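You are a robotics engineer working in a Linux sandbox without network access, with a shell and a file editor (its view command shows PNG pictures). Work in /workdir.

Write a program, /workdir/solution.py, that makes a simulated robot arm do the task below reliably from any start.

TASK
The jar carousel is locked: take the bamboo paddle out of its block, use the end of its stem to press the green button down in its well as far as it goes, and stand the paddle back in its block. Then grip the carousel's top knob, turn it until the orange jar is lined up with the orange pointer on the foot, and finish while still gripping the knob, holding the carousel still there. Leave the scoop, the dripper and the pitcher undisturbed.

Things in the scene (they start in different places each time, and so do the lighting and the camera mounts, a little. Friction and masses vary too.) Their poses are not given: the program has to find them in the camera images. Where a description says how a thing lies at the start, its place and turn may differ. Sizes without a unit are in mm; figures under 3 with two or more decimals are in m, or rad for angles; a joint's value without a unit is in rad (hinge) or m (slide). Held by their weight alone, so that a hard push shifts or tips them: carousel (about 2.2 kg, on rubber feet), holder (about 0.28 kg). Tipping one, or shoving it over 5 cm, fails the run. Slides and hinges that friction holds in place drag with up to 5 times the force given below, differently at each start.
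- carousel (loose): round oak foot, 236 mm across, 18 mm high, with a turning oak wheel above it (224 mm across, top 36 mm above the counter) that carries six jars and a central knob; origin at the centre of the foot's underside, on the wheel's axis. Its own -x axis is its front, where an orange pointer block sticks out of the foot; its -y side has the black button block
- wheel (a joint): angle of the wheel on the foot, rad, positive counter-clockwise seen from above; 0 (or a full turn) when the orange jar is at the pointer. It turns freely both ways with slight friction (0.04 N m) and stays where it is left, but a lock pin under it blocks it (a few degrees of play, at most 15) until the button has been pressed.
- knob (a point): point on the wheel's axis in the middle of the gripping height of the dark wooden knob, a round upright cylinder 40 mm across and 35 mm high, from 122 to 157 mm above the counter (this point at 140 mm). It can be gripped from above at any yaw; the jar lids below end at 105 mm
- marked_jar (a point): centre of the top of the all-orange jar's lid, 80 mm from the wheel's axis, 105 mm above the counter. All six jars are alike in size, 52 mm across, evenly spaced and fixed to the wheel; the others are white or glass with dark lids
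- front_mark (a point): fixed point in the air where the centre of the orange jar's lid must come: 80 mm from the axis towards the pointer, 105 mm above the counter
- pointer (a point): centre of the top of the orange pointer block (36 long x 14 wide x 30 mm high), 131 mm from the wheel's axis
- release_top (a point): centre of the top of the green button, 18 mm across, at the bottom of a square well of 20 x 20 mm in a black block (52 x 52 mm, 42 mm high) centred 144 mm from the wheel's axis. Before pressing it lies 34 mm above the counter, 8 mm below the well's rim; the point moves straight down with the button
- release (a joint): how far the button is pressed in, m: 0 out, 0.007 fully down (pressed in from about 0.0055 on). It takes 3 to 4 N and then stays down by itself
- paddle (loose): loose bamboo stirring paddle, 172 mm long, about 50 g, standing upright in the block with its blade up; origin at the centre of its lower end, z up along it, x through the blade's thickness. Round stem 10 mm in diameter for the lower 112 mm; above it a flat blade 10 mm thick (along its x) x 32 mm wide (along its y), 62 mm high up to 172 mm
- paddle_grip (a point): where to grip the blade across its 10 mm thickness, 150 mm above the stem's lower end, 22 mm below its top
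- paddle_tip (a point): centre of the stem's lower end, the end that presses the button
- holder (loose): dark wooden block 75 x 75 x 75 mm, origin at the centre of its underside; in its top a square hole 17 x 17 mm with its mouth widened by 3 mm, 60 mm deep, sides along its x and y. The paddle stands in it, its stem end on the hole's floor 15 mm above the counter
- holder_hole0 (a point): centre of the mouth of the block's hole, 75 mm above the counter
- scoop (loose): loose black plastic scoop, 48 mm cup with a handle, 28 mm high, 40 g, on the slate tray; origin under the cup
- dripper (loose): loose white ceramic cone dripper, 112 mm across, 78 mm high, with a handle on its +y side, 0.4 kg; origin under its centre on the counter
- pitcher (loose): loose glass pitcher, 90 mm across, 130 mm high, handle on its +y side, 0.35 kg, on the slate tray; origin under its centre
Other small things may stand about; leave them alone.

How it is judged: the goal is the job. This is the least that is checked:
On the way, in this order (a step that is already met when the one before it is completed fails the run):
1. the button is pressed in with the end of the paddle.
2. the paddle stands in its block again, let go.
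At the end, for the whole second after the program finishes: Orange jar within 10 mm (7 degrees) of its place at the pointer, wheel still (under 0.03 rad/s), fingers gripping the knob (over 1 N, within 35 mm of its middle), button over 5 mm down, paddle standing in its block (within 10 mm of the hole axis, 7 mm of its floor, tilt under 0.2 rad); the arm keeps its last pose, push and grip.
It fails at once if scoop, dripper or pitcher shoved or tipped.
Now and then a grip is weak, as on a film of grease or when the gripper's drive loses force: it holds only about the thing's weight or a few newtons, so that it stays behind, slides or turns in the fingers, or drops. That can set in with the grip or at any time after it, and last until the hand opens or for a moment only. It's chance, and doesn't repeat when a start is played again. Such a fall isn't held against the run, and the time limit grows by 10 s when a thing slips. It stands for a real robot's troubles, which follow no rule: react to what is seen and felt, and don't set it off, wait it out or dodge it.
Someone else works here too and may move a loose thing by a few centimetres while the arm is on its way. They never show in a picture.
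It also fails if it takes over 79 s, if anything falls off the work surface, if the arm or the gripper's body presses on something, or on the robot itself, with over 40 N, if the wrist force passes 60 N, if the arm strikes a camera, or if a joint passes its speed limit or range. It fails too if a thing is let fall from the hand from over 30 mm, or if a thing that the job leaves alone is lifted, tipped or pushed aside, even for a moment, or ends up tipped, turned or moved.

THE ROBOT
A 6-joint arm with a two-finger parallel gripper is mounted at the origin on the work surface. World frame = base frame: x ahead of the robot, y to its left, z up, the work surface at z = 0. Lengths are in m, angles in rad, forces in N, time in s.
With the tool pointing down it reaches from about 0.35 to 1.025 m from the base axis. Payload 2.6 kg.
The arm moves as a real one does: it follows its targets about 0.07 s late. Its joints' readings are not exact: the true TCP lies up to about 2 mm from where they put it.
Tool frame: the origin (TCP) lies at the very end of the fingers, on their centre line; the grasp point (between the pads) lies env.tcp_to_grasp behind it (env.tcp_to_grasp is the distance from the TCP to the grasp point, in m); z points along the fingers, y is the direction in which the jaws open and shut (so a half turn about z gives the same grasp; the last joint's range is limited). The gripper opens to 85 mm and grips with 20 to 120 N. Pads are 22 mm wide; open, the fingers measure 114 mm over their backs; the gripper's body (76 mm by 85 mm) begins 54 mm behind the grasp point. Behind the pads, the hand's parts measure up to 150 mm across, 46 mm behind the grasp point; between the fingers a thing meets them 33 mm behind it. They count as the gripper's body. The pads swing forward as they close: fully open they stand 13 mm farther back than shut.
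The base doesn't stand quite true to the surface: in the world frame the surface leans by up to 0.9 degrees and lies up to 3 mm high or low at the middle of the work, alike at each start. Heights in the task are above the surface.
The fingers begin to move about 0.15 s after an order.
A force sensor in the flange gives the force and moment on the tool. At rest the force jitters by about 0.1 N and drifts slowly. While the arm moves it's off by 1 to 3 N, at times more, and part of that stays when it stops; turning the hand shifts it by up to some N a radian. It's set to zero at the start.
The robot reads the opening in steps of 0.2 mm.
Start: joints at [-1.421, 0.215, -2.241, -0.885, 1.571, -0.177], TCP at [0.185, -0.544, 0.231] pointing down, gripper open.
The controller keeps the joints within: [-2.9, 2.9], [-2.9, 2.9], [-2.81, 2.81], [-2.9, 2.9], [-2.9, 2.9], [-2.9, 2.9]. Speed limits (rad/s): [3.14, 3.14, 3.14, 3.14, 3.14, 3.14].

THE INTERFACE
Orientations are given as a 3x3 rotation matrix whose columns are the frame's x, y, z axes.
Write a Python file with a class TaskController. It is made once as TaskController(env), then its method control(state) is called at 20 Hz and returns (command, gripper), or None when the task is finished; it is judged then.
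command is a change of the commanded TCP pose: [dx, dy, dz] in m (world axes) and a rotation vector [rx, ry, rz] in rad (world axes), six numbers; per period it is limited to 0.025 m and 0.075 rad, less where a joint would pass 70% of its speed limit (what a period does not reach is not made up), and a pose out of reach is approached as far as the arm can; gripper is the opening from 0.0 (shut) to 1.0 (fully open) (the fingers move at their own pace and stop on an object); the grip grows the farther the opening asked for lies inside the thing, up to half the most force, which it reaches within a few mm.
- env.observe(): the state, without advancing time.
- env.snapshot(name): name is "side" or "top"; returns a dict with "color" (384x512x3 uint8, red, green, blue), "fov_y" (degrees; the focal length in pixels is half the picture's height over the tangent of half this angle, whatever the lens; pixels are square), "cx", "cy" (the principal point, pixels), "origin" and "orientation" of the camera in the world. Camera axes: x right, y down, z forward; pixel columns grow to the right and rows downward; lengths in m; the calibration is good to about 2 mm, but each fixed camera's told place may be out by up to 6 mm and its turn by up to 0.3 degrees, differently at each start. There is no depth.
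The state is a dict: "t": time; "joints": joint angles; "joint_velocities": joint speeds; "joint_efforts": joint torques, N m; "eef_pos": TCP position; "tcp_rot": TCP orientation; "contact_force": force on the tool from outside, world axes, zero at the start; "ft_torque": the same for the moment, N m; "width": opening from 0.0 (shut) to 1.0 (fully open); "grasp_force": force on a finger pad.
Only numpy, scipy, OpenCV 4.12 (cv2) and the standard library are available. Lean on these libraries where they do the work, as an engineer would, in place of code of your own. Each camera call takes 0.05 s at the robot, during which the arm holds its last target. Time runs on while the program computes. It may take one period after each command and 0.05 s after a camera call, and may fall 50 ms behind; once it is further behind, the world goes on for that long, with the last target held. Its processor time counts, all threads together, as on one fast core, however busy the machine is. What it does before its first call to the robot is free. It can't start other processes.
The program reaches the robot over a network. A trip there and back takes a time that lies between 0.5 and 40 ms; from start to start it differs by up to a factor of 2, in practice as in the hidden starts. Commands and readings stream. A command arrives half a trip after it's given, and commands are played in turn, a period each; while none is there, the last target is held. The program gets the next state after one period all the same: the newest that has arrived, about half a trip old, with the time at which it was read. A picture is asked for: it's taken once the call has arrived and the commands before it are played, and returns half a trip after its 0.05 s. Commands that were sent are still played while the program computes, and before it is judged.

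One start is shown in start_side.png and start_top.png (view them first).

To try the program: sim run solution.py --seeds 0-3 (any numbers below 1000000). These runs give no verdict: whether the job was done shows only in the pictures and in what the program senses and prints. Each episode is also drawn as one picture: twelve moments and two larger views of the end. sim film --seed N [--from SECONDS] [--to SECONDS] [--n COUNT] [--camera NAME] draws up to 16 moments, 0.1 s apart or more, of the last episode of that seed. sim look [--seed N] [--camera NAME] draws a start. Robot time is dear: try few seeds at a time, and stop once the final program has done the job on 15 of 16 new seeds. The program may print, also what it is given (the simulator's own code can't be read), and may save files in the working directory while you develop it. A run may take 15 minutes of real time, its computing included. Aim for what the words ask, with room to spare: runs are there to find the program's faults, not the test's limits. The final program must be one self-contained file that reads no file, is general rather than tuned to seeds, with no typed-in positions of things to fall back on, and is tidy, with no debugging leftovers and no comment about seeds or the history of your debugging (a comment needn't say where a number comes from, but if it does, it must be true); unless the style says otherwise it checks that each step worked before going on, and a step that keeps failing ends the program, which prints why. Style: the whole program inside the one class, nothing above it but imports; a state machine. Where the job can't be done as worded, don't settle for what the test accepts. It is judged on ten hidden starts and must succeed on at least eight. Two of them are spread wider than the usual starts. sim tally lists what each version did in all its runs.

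View /workdir/start_side.png

View /workdir/start_top.png

```bash
cd /workdir; ls -la; sim --help; nproc; python -V
```

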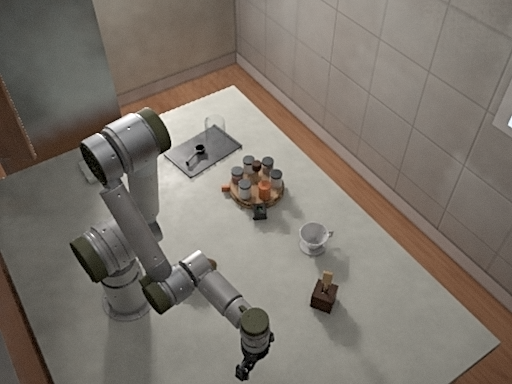

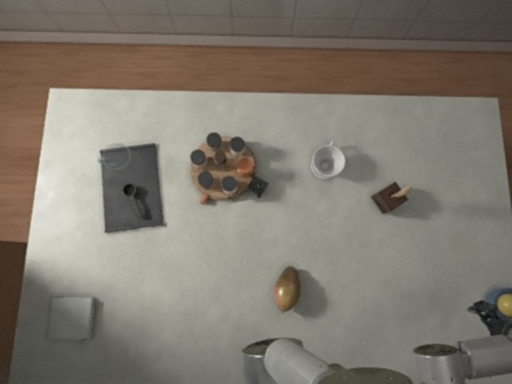

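```text
total 496
drwxr-xr-x  3 agent agent   4096 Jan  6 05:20 .
drwxr-xr-x 23 root  root    4096 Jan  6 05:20 ..
drwxr-xr-x  2 agent agent   4096 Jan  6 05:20 pics
-rw-r--r--  1 agent agent 268221 Jan  1  1970 start_side.png
-rw-r--r--  1 agent agent 223767 Jan  1  1970 start_top.png
usage: sim [-h] {run,look,film,tally} ...

positional arguments:
  {run,look,film,tally}

options:
  -h, --help            show this help message and exit
4
Python 3.13.15
```

```bash
cd /workdir; sim run --help; sim look --help; sim film --help; sim tally --help; python -c "import matplotlib; print('mpl')"; python -c "import scipy; print(scipy.__version__)"; ls pics; sim look --seed 1; ls pics
```

```text
usage: sim run [-h] [--seeds SEEDS] [--film] program

positional arguments:
  program

options:
  -h, --help     show this help message and exit
  --seeds SEEDS
  --film
usage: sim look [-h] [--seed SEED] [--camera CAMERA]

options:
  -h, --help       show this help message and exit
  --seed SEED
  --camera CAMERA
usage: sim film [-h] [--seed SEED] [--from START] [--to STOP] [--n N]
                [--camera CAMERA]

options:
  -h, --help       show this help message and exit
  --seed SEED
  --from START
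  --to STOP
  --n N
  --camera CAMERA
usage: sim tally [-h] [program]

positional arguments:
  program

options:
  -h, --help  show this help message and exit
1.16.1
picture: /workdir/pics/look_1.png
look_1.png
Traceback (most recent call last):
  File "<string>", line 1, in <module>
    import matplotlib; print('mpl')
    ^^^^^^^^^^^^^^^^^
ModuleNotFoundError: No module named 'matplotlib'
```

```bash
cd /workdir; mkdir -p d; cat > cap.py <<'E'
import numpy as np, pickle, os, time
class TaskController:
    def __init__(s, env):
        s.env=env
        o=dict(state=env.observe(), g=env.tcp_to_grasp)
        for n in ('side','top'):
            o[n]=env.snapshot(n)
            o[n+'2']=env.snapshot(n)
        k=len(os.listdir('/workdir/d'))
        pickle.dump(o,open(f'/workdir/d/c{k}.pkl','wb'))
        np.set_printoptions(precision=4,suppress=True)
        if k<2:
          print(o['state'],o['g'],[x for x in dir(env) if x[0]!='_'])
          for n in ('side','top'): print({a:b for a,b in o[n].items() if a!='color'})
    def control(s,st): return None
E
sim run cap.py --seeds 0-11; ls d pics
```

View /workdir/pics/look_1.png

```text
seed 0: ran (1.56 s)
  peaks (forces smoothed over 0.04 s; joint_speed as a share of its limit): {'wrist_N': 0.06, 'joint_speed': 0.0}
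seed 1: ran (1.57 s)
  peaks (forces smoothed over 0.04 s; joint_speed as a share of its limit): {'wrist_N': 0.06, 'joint_speed': 0.0}
  printed:
    {'t': 0.0, 'joints': array([-1.4206,  0.2151, -2.2411, -0.8805,  1.5708, -0.1775]), 'joint_velocities': array([ 0.0003, -0.0001, -0.0018, -0.0008,  0.003 ,  0.0023]), 'joint_efforts': array([  0.1775, -56.8638,  31.4289,  -6.5936,   0.0514,   0.0252]), 'eef_pos': array([ 0.1849, -0.5432,  0.2301]), 'tcp_rot': array([[ 0.3219, -0.9468, -0.0007],
           [-0.9468, -0.3219,  0.0047],
           [-0.0047, -0.0008, -1.    ]]), 'contact_force': array([0., 0., 0.]), 'ft_torque': array([0.0104, 0.0069, 0.0039]), 'grasp_force': 0.0, 'width': 0.9989461358313818} 0.0187 ['IKError', 'observe', 'snapshot', 'tcp_to_grasp']
    {'fov_y': 40.5818834910995, 'cx': 255.0459410140862, 'cy': 187.9265857876963, 'origin': array([-0.1211, -1.027 ,  1.629 ]), 'orientation': array([[ 0.8208, -0.4475,  0.355 ],
           [-0.5705, -0.6109,  0.5489],
           [-0.0288, -0.6531, -0.7567]])}
    {'fov_y': 56.97939005625611, 'cx': 253.2450163319955, 'cy': 188.60778676391192, 'origin': array([0.3408, 0.0701, 1.2588]), 'orientation': array([[-0.0399, -0.9768,  0.2106],
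           [-0.9991,  0.0413,  0.0025],
           [-0.0111, -0.2104, -0.9776]])}
seed 2: ran (1.54 s)
  peaks (forces smoothed over 0.04 s; joint_speed as a share of its limit): {'wrist_N': 0.06, 'joint_speed': 0.0}
  printed:
    {'t': 0.0, 'joints': array([-1.4206,  0.2151, -2.2411, -0.8805,  1.5708, -0.1775]), 'joint_velocities': array([-0.0001, -0.0017,  0.002 ,  0.0002,  0.0018, -0.0017]), 'joint_efforts': array([  0.1717, -56.8878,  31.4144,  -6.5982,   0.0239,  -0.0197]), 'eef_pos': array([ 0.1849, -0.5432,  0.2301]), 'tcp_rot': array([[ 0.3219, -0.9468, -0.0008],
           [-0.9468, -0.3219,  0.0047],
           [-0.0047, -0.0008, -1.    ]]), 'contact_force': array([0., 0., 0.]), 'ft_torque': array([-0.0002,  0.0015,  0.0011]), 'grasp_force': 0.0, 'width': 0.9989461358313818} 0.0187 ['IKError', 'observe', 'snapshot', 'tcp_to_grasp']
    {'fov_y': 40.5818834910995, 'cx': 255.0459410140862, 'cy': 187.9265857876963, 'origin': array([-0.1238, -1.024 ,  1.6513]), 'orientation': array([[ 0.8253, -0.4312,  0.3645],
           [-0.5647, -0.6268,  0.5369],
           [-0.003 , -0.6489, -0.7608]])}
    {'fov_y': 56.97939005625611, 'cx': 253.2450163319955, 'cy': 188.60778676391192, 'origin': array([0.3521, 0.0866, 1.2656]), 'orientation': array([[-0.1034, -0.973 ,  0.2063],
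           [-0.9946,  0.101 , -0.0223],
           [ 0.0008, -0.2075, -0.9782]])}
seed 3: ran (1.57 s)
  peaks (forces smoothed over 0.04 s; joint_speed as a share of its limit): {'wrist_N': 0.06, 'joint_speed': 0.0}
seed 4: ran (1.57 s)
  peaks (forces smoothed over 0.04 s; joint_speed as a share of its limit): {'wrist_N': 0.06, 'joint_speed': 0.0}
seed 5: ran (1.56 s)
  peaks (forces smoothed over 0.04 s; joint_speed as a share of its limit): {'wrist_N': 0.06, 'joint_speed': 0.0}
seed 6: ran (1.57 s)
  peaks (forces smoothed over 0.04 s; joint_speed as a share of its limit): {'wrist_N': 0.06, 'joint_speed': 0.0}
seed 7: ran (1.54 s)
  peaks (forces smoothed over 0.04 s; joint_speed as a share of its limit): {'wrist_N': 0.06, 'joint_speed': 0.0}
seed 8: ran (1.55 s)
  peaks (forces smoothed over 0.04 s; joint_speed as a share of its limit): {'wrist_N': 0.06, 'joint_speed': 0.0}
seed 9: ran (1.56 s)
  peaks (forces smoothed over 0.04 s; joint_speed as a share of its limit): {'wrist_N': 0.06, 'joint_speed': 0.0}
seed 10: ran (1.57 s)
  peaks (forces smoothed over 0.04 s; joint_speed as a share of its limit): {'wrist_N': 0.06, 'joint_speed': 0.0}
seed 11: ran (1.56 s)
  peaks (forces smoothed over 0.04 s; joint_speed as a share of its limit): {'wrist_N': 0.06, 'joint_speed': 0.0}
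12 run
d:
c0.pkl
c1.pkl
c10.pkl
c11.pkl
c2.pkl
c3.pkl
c4.pkl
c5.pkl
c6.pkl
c7.pkl
c8.pkl
c9.pkl

pics:
look_1.png
```

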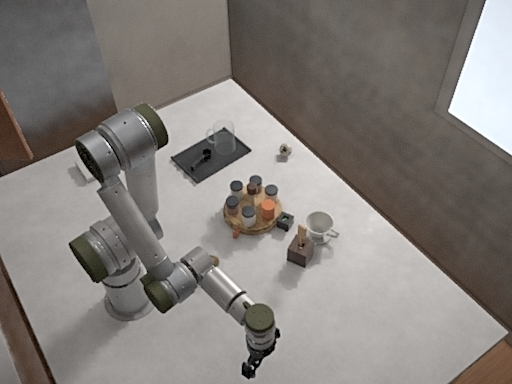

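```bash
cd /workdir; cat > mont.py <<'E'
import pickle,cv2,numpy as np,glob
D=[pickle.load(open(f'd/c{k}.pkl','rb')) for k in range(12)]
for n in('top','side'):
    im=[d[n]['color'][:,:,::-1] for d in D]
    cv2.imwrite(f'pics/m_{n}.png',np.vstack([np.hstack(im[i:i+3]) for i in range(0,12,3)]))
for d in D: print(d['top']['origin'].round(3),d['side']['origin'].round(3),d['top']['fov_y'],(d['top']['color'].astype(float)-d['top2']['color']).std())
E
python mont.py
```

View /workdir/pics/m_top.png

View /workdir/pics/m_side.png

```text
[0.341 0.07  1.259] [-0.121 -1.027  1.629] 56.97939005625611 2.259384708457304
[0.352 0.087 1.266] [-0.124 -1.024  1.651] 56.97939005625611 2.249716280252269
[0.366 0.071 1.264] [-0.141 -1.018  1.615] 56.97939005625611 2.1615151616148323
[0.359 0.06  1.237] [-0.12  -1.042  1.614] 56.97939005625611 2.126165636689716
[0.343 0.058 1.26 ] [-0.106 -1.055  1.643] 56.97939005625611 2.2240622960445884
[0.379 0.055 1.25 ] [-0.12  -1.04   1.627] 56.97939005625611 2.1999060977809908
[0.352 0.081 1.248] [-0.139 -1.03   1.633] 56.97939005625611 2.295385193082119
[0.34  0.061 1.242] [-0.138 -1.045  1.633] 56.97939005625611 2.1662177147435115
[0.372 0.079 1.255] [-0.107 -1.039  1.653] 56.97939005625611 2.096459430449437
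[0.352 0.07  1.263] [-0.107 -1.025  1.636] 56.97939005625611 2.1758416005793335
[0.349 0.062 1.269] [-0.113 -1.044  1.656] 56.97939005625611 2.152359904510887
[0.379 0.063 1.267] [-0.105 -1.021  1.651] 56.97939005625611 2.241715845313048
```

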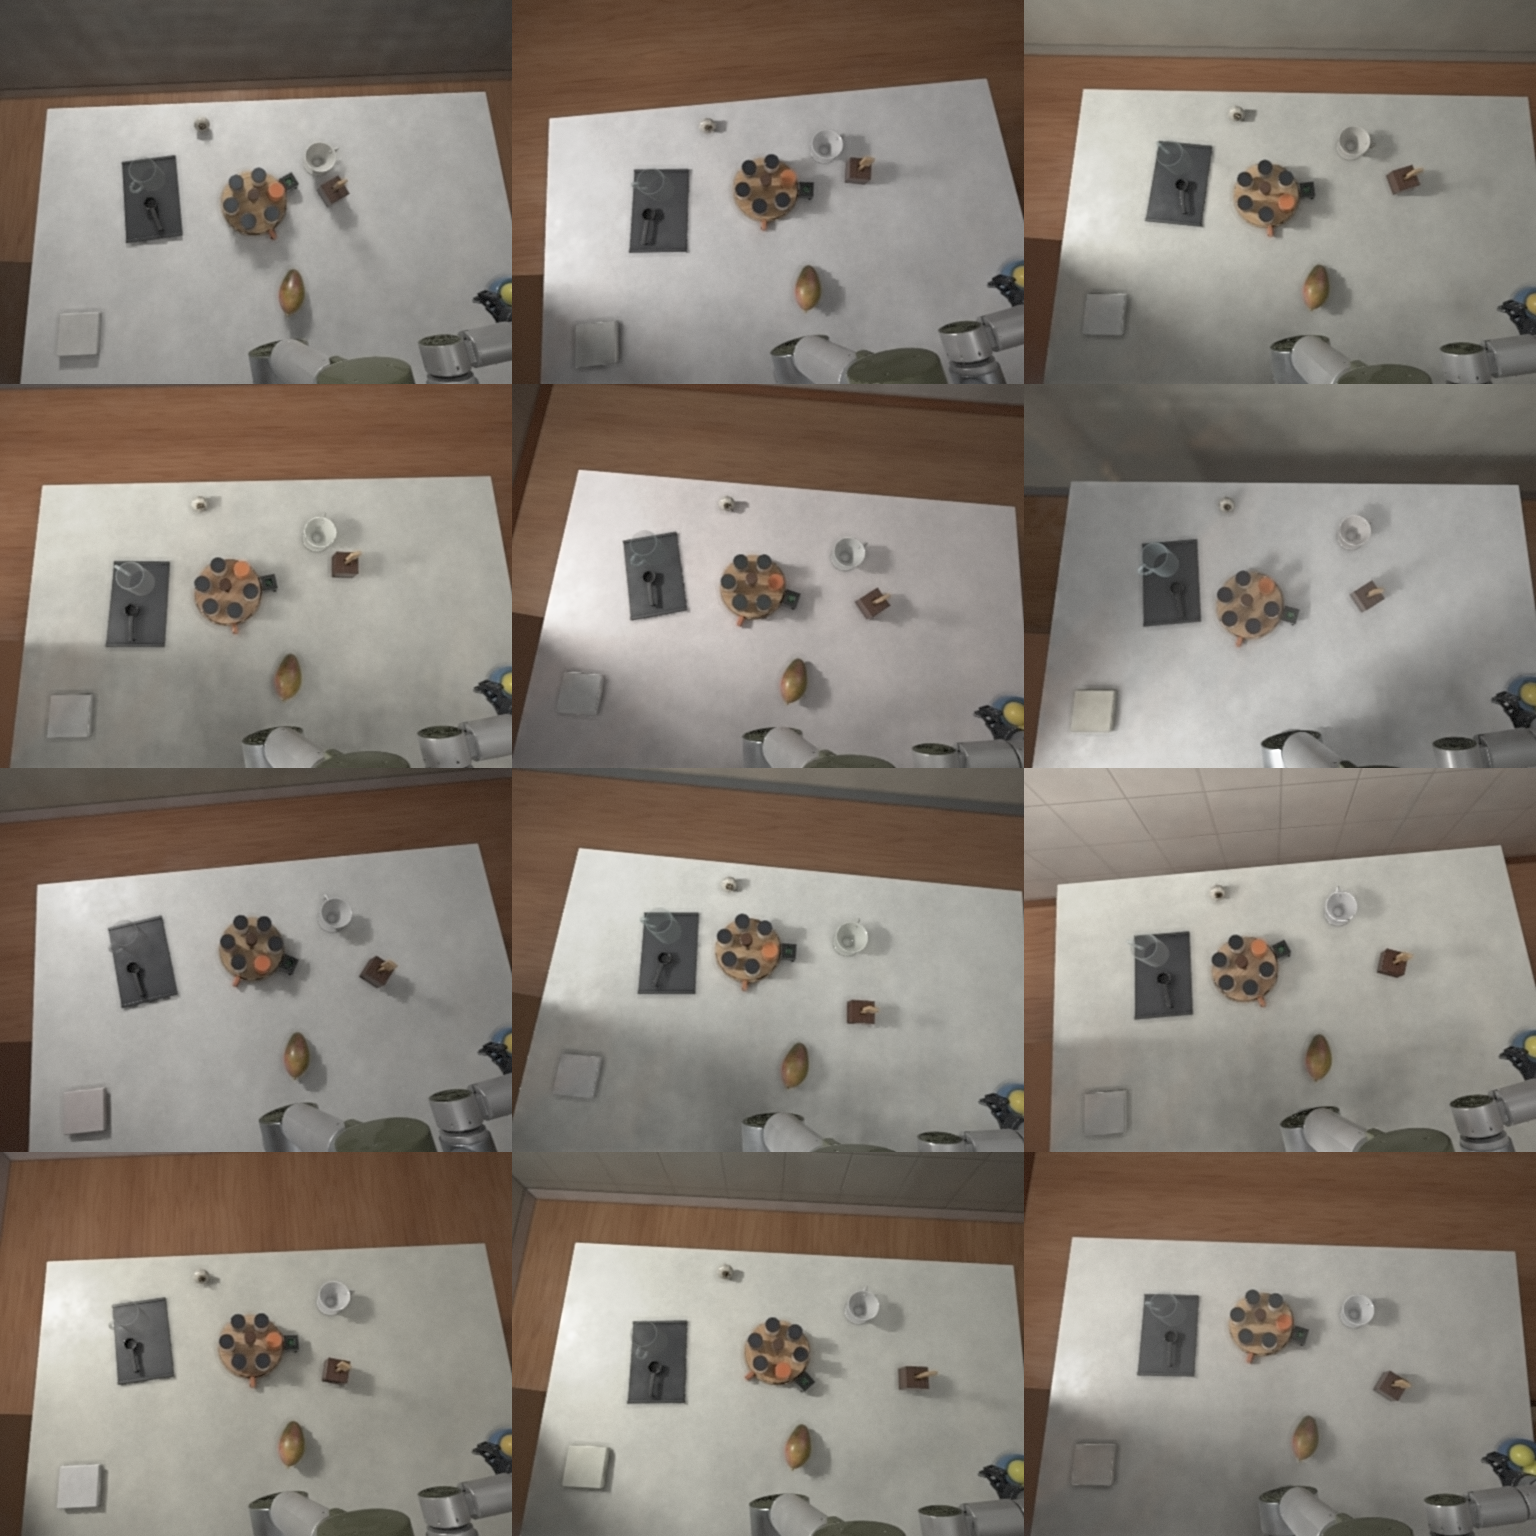

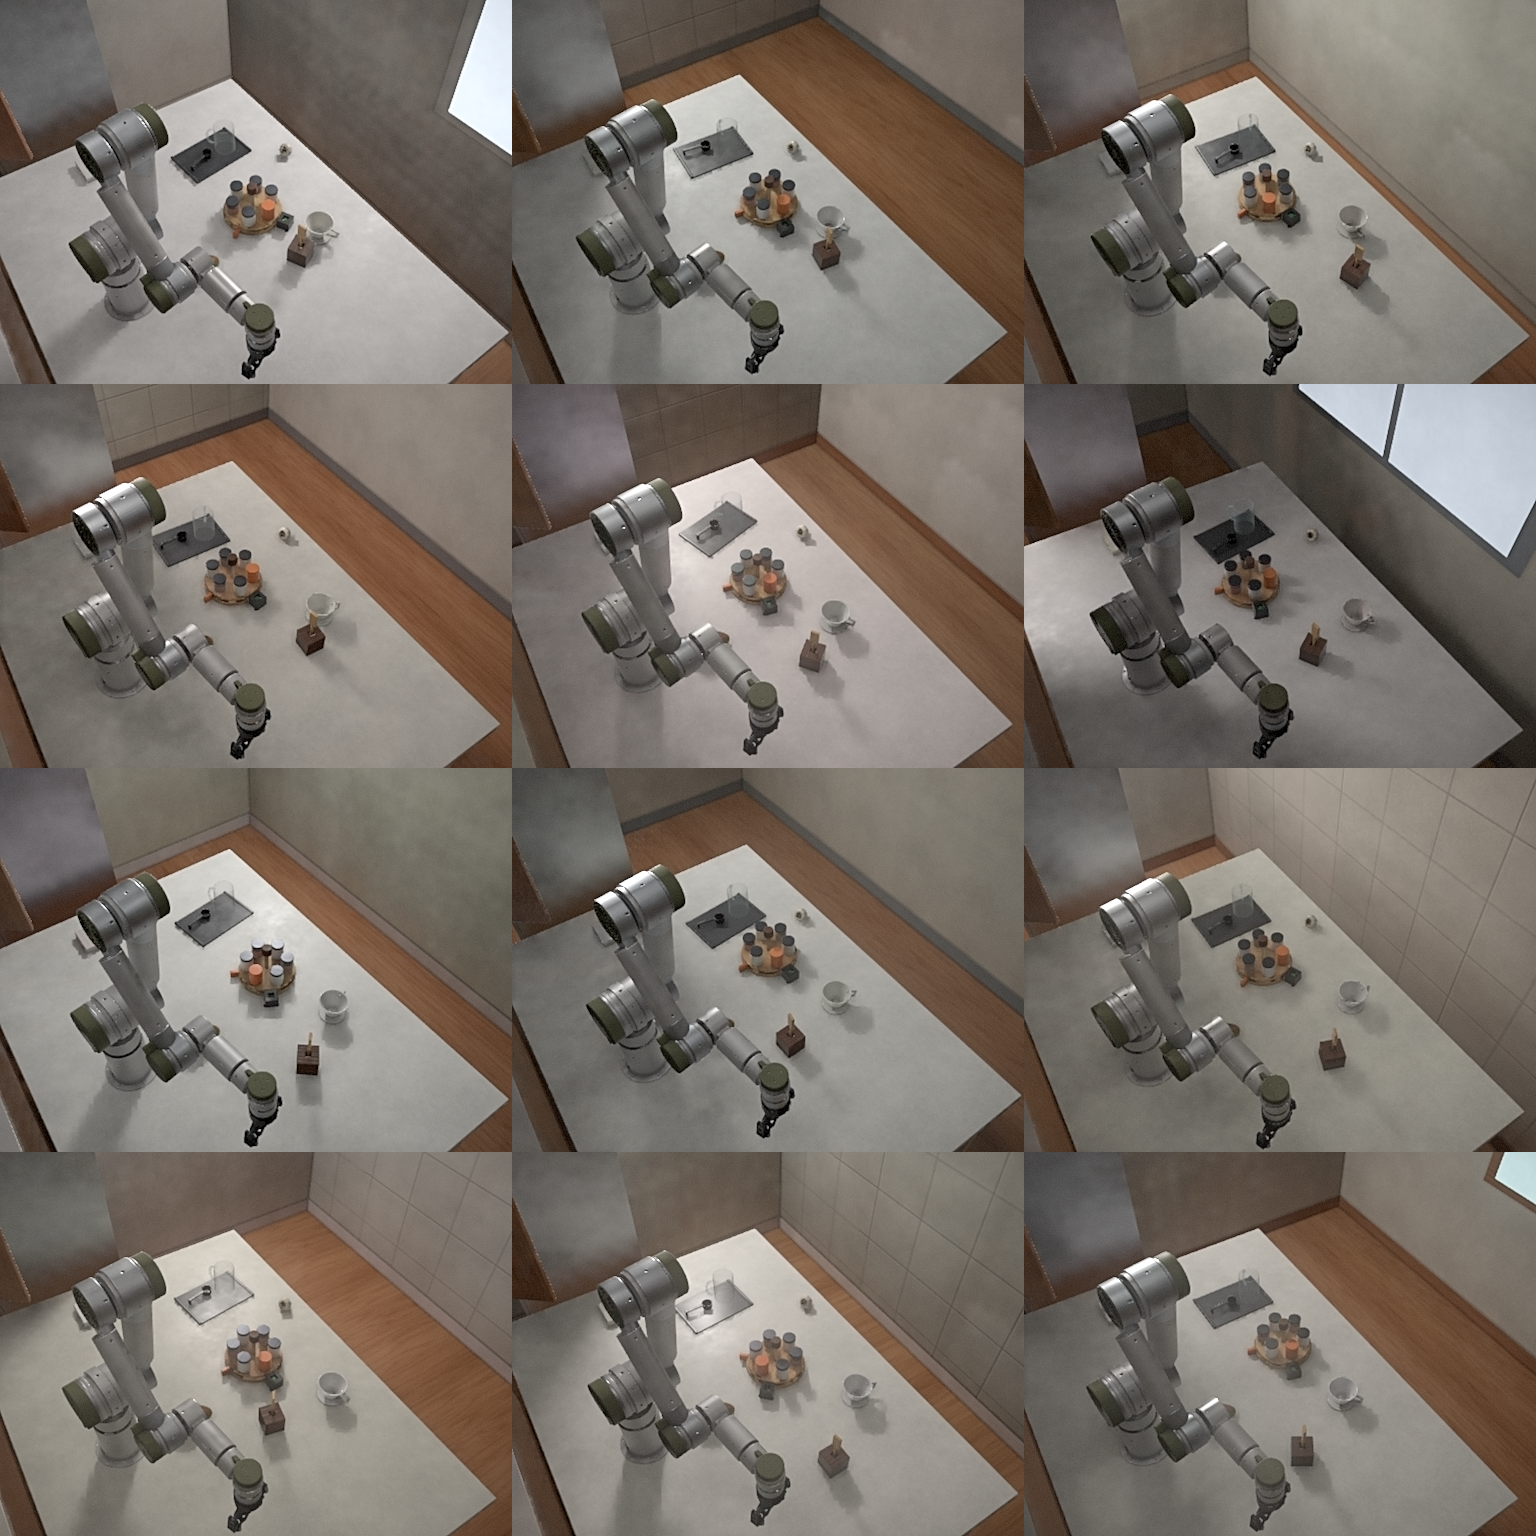

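```bash
cd /workdir; cat > zoom.py <<'E'
import pickle,cv2,numpy as np,glob
D=[pickle.load(open(f'd/c{k}.pkl','rb')) for k in range(12)]
T={0:[(255,200),(333,190),(255,205),(300,248)],4:[(755-512,587-384),(873-512,603-384),(758-512,582-384),(812-512,652-384)],5:[(1252-1024,606-384),(1367-1024,596-384),(1248-1024,582-384),(1313-1024,647-384)],6:[(255,950-768),(378,970-768),(266,972-768),(308,1055-768)],10:[(778-512,1355-1152),(916-512,1378-1152),(775-512,1362-1152),(833-512,1456-1152)]}
rows=[]
for k,p in T.items():
    r=[]
    for (x,y),n,h in zip(p,['top','top','side','side'],[48,28,42,28]):
        im=((D[k][n]['color'].astype(int)+D[k][n+'2']['color'])//2).astype(np.uint8)[y-h:y+h,x-h:x+h,::-1]
        r.append(cv2.resize(im,(392,392),interpolation=cv2.INTER_CUBIC))
    rows.append(np.hstack(r))
cv2.imwrite('pics/z.png',np.vstack(rows))
E
python zoom.py
```

View /workdir/pics/z.png

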